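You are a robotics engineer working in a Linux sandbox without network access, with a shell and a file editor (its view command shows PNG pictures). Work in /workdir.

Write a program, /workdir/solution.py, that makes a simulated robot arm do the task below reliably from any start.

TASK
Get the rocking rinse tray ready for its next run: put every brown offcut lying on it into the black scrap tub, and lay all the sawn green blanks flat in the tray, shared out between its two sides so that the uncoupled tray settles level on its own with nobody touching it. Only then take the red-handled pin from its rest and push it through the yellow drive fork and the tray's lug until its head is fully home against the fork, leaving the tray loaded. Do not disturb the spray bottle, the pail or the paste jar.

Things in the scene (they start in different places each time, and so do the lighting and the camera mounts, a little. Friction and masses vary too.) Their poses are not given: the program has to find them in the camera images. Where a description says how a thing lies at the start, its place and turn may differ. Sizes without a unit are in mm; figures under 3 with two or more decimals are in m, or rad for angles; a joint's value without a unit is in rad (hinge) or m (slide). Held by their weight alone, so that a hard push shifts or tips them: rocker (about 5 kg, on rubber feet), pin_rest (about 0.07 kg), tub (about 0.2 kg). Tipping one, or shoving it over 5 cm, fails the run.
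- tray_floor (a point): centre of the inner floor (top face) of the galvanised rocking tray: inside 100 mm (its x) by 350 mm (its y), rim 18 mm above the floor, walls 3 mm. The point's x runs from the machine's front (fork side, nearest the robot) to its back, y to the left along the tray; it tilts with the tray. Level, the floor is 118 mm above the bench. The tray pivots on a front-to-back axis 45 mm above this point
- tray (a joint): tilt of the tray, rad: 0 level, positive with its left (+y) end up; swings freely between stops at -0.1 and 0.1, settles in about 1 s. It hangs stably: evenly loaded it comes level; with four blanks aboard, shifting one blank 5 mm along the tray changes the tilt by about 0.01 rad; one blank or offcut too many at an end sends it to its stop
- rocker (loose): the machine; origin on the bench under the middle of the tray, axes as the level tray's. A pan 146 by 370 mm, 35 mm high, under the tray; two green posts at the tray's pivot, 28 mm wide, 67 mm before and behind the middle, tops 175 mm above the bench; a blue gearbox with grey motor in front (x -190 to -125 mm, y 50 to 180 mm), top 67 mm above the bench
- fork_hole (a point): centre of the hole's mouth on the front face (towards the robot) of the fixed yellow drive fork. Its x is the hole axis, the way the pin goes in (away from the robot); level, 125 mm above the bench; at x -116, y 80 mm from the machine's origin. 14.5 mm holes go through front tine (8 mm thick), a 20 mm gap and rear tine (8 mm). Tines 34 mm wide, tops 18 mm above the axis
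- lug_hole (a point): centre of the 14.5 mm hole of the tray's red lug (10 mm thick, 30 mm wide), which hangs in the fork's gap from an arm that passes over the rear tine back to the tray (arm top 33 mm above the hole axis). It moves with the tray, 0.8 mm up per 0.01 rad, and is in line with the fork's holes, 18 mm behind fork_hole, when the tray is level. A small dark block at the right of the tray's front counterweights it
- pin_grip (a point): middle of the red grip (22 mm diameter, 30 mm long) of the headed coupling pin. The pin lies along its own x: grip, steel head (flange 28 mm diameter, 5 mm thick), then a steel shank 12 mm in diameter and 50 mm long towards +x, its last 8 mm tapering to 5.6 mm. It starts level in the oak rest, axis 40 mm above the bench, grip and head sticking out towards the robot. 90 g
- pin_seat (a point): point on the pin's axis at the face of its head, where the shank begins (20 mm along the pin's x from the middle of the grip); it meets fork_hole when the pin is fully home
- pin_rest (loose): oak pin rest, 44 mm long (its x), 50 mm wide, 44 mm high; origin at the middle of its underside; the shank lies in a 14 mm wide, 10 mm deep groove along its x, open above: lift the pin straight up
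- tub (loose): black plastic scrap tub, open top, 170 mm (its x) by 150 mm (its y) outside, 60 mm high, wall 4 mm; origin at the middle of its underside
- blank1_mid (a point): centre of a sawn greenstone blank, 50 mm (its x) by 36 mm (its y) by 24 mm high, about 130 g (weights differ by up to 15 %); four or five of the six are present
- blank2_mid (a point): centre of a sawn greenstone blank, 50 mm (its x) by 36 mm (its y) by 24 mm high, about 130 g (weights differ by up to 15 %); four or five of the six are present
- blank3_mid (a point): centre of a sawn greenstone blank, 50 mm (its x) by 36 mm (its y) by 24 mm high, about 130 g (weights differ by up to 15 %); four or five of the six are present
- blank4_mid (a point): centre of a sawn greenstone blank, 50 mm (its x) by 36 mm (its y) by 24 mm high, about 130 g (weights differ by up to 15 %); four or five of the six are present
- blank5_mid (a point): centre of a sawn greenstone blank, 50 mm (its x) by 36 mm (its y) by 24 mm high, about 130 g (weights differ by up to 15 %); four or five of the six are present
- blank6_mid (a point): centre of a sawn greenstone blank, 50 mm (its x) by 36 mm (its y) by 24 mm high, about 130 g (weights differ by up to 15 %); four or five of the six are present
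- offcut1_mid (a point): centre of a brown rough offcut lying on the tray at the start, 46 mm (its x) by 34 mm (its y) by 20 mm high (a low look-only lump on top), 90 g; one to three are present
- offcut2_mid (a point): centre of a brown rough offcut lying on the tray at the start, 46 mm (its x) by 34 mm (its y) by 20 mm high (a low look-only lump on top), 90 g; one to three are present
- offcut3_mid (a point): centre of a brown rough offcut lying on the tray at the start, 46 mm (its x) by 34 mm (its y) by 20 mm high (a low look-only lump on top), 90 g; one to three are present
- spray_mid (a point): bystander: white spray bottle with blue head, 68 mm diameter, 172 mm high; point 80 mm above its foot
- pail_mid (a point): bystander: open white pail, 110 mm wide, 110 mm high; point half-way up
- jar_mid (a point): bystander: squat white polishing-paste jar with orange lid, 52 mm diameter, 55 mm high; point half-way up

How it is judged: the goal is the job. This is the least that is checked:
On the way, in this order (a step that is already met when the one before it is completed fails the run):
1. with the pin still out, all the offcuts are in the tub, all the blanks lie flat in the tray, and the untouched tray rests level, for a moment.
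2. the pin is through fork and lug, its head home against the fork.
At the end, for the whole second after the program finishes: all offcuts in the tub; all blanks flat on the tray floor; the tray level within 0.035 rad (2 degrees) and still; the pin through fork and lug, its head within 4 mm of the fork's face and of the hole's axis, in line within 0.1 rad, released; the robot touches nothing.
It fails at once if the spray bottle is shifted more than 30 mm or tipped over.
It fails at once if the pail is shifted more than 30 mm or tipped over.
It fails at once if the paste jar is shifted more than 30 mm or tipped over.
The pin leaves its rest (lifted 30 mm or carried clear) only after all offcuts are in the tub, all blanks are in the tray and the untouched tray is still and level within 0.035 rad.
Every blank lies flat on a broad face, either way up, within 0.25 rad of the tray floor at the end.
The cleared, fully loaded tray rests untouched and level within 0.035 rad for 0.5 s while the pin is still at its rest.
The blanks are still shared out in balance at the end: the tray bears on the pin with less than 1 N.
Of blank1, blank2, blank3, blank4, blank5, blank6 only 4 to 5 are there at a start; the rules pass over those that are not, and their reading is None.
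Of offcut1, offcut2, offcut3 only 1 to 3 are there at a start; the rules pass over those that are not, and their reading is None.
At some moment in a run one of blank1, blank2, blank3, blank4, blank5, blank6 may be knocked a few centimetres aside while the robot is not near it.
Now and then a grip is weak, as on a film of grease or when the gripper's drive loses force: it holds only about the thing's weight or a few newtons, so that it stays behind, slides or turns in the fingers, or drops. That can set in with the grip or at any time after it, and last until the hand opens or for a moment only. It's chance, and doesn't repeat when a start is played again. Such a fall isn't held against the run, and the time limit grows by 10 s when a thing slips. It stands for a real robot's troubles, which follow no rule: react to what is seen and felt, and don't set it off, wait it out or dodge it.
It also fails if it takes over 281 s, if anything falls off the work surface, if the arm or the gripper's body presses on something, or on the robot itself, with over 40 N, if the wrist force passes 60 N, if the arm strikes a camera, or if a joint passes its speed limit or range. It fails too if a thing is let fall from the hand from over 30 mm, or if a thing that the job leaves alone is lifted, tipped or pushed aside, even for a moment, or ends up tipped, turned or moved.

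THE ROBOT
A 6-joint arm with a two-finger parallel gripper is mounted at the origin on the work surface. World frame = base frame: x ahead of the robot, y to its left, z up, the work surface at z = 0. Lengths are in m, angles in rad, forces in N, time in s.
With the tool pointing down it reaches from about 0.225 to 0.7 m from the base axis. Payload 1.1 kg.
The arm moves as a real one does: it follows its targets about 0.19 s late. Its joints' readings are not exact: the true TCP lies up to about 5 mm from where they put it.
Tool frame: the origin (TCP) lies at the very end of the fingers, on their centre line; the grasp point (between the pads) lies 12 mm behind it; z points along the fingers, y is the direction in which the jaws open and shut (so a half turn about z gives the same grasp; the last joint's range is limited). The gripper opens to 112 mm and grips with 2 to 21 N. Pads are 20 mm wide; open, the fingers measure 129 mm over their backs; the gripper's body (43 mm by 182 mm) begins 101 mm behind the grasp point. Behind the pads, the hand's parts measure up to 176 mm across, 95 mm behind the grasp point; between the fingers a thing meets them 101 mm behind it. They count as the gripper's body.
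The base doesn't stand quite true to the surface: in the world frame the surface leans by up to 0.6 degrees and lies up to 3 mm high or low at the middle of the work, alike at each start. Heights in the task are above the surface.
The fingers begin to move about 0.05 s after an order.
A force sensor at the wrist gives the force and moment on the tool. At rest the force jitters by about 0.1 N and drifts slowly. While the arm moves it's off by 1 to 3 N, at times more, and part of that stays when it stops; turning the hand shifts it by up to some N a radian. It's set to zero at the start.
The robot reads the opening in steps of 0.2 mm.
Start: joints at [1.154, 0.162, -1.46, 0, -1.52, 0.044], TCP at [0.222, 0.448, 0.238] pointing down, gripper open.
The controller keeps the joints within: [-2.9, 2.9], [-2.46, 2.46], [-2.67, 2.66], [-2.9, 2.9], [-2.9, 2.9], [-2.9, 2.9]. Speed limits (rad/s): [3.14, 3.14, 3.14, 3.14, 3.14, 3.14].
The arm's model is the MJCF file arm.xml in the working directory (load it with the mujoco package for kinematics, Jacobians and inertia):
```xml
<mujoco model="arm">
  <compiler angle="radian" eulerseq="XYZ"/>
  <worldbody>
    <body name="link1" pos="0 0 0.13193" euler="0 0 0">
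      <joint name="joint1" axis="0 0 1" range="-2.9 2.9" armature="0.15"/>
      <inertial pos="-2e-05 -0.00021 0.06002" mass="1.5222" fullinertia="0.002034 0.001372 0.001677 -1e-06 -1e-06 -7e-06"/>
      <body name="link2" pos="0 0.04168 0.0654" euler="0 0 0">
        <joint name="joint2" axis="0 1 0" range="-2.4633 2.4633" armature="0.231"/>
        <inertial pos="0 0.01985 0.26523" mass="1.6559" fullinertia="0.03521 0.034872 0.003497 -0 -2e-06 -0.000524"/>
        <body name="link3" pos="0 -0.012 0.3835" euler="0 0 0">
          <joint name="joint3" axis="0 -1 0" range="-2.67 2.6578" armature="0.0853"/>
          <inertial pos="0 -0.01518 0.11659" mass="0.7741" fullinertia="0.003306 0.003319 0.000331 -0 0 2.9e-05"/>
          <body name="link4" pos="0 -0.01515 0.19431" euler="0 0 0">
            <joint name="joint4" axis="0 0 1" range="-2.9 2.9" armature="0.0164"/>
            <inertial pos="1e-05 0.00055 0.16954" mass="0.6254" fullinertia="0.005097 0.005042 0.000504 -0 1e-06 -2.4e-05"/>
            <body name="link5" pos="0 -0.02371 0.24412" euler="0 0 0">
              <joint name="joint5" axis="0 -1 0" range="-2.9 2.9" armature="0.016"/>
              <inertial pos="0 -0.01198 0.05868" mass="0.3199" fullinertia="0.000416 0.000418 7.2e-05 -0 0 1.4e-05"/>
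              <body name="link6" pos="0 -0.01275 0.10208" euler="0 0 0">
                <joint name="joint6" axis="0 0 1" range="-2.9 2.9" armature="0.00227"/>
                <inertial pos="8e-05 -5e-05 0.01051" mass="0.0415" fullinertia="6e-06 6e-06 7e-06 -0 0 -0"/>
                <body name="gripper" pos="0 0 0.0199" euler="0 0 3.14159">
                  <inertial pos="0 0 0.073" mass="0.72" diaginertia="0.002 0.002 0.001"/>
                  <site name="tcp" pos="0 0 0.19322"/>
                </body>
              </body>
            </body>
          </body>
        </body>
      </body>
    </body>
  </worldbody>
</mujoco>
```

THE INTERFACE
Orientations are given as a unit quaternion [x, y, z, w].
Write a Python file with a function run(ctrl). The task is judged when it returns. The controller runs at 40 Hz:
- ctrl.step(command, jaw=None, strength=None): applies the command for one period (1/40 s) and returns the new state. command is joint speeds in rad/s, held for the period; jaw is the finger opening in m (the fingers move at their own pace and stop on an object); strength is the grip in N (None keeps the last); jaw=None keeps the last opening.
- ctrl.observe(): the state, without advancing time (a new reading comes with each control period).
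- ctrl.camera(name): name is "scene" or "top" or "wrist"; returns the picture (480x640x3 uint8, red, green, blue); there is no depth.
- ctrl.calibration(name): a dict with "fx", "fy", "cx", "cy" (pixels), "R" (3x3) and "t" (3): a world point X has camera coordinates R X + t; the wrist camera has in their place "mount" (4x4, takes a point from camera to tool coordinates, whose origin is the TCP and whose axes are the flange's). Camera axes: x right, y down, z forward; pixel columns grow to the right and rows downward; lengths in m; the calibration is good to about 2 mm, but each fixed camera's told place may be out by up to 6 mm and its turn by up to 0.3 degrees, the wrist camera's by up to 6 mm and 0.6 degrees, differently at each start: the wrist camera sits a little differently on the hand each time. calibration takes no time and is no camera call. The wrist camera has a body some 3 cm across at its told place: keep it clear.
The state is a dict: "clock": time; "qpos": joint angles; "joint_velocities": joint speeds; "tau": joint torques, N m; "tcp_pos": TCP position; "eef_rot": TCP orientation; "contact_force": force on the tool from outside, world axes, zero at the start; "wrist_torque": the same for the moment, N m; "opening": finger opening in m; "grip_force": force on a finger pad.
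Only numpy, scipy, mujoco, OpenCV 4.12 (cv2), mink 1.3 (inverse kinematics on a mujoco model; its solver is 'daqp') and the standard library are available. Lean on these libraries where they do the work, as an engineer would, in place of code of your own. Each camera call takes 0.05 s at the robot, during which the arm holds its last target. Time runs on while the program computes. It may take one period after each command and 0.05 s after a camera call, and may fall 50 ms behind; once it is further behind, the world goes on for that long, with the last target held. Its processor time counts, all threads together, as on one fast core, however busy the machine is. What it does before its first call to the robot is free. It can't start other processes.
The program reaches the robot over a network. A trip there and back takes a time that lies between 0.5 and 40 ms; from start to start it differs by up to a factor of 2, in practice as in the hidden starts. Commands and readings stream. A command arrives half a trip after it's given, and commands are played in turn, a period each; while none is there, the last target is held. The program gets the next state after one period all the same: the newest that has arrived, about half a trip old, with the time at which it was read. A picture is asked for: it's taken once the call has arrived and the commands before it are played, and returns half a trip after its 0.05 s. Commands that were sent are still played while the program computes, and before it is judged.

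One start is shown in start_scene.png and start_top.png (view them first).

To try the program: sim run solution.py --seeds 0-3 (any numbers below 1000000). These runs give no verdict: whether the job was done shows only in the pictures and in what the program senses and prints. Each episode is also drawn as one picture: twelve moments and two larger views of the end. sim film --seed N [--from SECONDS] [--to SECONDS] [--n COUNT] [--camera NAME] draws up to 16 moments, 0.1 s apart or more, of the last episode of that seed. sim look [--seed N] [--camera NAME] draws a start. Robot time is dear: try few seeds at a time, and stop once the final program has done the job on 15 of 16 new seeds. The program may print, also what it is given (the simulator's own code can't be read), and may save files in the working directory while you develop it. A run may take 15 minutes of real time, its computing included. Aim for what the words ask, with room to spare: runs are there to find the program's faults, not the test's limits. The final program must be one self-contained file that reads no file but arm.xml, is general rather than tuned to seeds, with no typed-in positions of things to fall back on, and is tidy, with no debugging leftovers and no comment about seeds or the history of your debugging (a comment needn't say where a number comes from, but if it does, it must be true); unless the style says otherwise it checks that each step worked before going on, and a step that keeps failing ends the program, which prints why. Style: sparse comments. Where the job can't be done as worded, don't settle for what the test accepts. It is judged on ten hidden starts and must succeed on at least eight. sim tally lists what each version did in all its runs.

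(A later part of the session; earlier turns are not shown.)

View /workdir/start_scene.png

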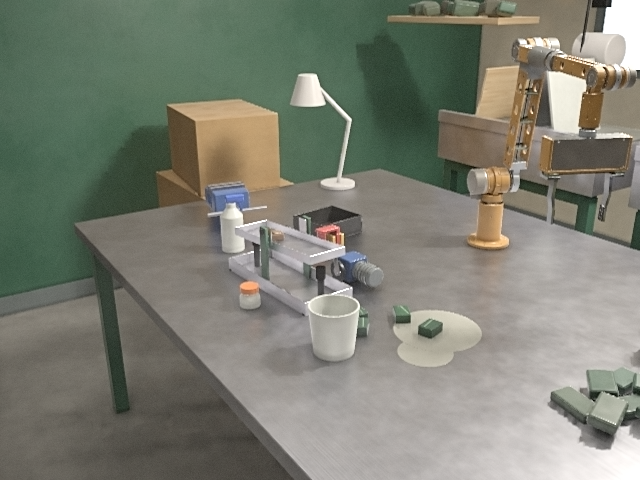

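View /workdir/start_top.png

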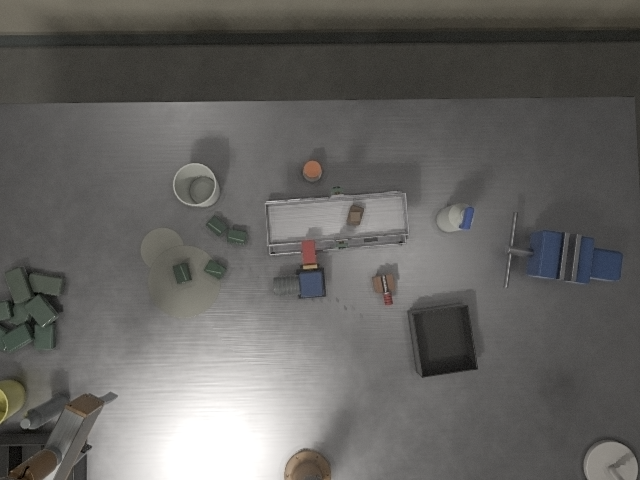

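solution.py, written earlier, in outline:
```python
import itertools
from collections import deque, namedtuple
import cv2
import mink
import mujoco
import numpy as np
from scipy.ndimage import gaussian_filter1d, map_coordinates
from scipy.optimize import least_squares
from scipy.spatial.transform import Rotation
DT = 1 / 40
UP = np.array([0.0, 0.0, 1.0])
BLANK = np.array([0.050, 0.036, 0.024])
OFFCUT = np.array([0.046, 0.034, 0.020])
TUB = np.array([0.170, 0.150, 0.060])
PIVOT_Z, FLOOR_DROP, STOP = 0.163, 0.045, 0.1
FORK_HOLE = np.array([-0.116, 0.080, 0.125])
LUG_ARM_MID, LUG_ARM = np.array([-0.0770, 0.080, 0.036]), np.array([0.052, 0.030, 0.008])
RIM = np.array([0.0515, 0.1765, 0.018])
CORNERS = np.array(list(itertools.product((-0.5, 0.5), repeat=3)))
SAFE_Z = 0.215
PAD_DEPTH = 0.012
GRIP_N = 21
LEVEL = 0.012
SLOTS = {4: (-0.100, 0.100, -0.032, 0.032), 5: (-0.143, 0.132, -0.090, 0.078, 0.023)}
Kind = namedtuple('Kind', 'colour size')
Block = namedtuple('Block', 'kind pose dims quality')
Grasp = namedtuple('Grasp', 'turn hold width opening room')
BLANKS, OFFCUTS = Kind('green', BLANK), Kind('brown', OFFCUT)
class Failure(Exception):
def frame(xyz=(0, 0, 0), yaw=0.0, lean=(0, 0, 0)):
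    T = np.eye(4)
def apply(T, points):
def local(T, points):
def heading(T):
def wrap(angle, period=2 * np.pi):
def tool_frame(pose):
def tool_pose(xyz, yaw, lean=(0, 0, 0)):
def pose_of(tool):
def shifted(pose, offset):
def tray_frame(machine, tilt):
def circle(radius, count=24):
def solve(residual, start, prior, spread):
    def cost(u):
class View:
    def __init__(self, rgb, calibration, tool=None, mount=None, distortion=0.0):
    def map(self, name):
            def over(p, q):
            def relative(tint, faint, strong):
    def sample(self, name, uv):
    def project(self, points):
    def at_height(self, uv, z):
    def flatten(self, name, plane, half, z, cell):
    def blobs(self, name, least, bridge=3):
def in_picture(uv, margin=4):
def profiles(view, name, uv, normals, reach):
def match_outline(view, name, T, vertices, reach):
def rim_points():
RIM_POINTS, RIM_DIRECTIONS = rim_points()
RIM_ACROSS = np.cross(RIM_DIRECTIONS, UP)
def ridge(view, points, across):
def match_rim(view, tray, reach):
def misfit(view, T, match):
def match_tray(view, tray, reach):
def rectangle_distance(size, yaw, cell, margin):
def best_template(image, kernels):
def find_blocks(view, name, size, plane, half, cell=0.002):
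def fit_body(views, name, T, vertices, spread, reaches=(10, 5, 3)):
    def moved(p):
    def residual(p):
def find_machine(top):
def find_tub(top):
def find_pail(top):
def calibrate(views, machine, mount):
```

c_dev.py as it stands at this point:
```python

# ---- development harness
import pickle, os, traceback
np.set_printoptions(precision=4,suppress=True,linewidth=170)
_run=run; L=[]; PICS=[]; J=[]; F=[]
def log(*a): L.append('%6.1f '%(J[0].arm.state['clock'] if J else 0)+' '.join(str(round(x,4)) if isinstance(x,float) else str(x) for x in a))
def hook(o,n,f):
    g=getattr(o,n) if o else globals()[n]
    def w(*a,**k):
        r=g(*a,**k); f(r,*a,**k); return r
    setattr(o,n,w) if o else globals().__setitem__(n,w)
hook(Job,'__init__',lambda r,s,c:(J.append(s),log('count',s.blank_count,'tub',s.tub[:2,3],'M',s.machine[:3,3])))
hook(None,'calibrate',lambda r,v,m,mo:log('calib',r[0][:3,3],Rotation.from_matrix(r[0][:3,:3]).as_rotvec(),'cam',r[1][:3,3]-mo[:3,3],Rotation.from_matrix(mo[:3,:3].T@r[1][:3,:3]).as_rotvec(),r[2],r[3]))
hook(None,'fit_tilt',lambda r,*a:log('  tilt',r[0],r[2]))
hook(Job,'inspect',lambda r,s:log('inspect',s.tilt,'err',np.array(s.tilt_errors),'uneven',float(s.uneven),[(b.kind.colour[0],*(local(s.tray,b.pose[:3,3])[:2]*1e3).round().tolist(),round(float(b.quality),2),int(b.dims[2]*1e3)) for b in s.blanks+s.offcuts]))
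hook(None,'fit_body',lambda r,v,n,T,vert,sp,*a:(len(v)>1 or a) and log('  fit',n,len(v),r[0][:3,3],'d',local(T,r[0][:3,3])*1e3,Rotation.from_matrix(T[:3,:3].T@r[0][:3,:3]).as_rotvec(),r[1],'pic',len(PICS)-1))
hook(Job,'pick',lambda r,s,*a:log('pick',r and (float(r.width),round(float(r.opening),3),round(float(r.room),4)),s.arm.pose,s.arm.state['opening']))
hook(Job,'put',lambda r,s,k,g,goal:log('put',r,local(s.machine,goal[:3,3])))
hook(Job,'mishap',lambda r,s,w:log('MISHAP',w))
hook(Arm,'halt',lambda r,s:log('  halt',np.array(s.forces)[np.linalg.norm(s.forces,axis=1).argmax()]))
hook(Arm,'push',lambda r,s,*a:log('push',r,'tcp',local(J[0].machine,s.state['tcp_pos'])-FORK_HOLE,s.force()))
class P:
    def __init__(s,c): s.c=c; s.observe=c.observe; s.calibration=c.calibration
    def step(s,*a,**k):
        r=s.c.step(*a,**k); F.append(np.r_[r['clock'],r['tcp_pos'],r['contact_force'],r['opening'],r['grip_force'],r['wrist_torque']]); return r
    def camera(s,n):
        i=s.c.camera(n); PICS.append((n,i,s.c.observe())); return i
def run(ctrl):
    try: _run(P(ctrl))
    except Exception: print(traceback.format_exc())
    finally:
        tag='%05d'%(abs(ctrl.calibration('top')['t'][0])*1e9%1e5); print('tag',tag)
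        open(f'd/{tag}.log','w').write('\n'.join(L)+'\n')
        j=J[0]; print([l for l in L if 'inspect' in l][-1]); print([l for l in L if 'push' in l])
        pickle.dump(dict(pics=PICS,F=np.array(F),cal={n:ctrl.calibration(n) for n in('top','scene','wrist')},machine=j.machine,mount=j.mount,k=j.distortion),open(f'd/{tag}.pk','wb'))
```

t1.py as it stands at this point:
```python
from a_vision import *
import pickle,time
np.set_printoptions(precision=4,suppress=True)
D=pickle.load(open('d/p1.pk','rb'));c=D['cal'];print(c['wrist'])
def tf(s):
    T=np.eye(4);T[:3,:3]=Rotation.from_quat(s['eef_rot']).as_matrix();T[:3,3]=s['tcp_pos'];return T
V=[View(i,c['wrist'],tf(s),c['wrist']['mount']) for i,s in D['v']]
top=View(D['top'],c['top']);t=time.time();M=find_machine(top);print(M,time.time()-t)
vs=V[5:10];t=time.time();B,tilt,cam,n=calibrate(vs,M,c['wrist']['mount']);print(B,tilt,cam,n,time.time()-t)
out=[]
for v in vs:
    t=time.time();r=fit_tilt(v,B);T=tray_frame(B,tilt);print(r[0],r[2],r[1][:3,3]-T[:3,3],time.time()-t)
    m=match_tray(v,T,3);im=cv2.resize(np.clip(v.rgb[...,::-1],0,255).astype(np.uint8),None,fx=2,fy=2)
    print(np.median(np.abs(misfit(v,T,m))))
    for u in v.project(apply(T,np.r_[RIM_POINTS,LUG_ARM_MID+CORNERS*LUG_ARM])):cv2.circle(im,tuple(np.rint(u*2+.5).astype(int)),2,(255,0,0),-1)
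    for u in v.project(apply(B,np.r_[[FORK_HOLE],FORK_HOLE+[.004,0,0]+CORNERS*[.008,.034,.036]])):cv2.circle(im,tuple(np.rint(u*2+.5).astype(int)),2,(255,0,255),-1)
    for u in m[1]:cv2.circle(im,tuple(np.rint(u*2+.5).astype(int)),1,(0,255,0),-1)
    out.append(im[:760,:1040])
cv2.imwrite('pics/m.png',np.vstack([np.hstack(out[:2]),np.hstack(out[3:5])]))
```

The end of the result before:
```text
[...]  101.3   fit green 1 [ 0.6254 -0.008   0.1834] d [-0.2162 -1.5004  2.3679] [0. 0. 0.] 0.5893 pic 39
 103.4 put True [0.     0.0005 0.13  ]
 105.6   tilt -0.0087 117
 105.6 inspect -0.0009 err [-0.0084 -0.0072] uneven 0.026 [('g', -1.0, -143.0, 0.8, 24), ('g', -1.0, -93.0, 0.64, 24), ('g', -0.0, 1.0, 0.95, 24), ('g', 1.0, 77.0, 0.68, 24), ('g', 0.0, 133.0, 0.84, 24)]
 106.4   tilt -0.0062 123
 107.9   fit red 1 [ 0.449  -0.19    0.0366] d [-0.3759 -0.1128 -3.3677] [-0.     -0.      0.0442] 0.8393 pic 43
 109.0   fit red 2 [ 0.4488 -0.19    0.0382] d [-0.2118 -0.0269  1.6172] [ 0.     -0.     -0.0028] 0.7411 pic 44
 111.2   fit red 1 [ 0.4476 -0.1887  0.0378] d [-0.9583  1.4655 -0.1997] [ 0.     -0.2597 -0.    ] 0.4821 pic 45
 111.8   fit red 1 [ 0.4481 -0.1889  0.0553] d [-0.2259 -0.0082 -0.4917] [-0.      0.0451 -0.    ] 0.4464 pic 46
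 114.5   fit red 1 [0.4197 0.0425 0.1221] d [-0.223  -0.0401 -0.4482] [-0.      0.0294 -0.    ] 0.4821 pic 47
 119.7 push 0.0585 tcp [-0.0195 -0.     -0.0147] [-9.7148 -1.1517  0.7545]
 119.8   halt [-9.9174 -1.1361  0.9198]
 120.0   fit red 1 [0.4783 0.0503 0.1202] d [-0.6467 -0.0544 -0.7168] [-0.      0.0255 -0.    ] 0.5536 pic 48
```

View /workdir/pics/film_3_1.png

```bash
cd /workdir; cat > lib.py <<'E'
from solution import *
import pickle,sys
np.set_printoptions(precision=4,suppress=True,linewidth=170)
def load(tag):
    D=pickle.load(open(f'd/{tag}.pk','rb'))
    def V(i):
        n,im,s=D['pics'][i]
        if n!='wrist': return View(im,D['cal'][n])
        return View(im,D['cal'][n],frame(s['tcp_pos'],lean=Rotation.from_quat(s['eef_rot']).as_rotvec()),D['mount'],D['k'])
    return D,V
def grid(ims,n=3,f='pics/m.png'):
    ims=list(ims)+[ims[0]*0]*(-len(ims)%n);cv2.imwrite(f,np.vstack([np.hstack(ims[i:i+n]) for i in range(0,len(ims),n)]))
if __name__=='__main__':
    out=[]
    for a in sys.argv[1:]:
        if len(a)==5 and a.isdigit(): D,V=load(a);continue
        i=int(a);v=V(i);im=D['pics'][i][1][...,::-1].copy()
        for n,c in(('green',(255,0,255)),('brown',(255,255,0)),('red',(0,255,0))):
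            cv2.drawContours(im,cv2.findContours((v.map(n)>.5).astype(np.uint8),cv2.RETR_LIST,cv2.CHAIN_APPROX_NONE)[0],-1,c,1)
        cv2.putText(im,a,(5,20),0,.7,(0,255,255),2);out.append(im)
    grid(out)
E
python3 lib.py 89809 4 12 13 17 18 24 40 45 49
```

View /workdir/pics/m.png

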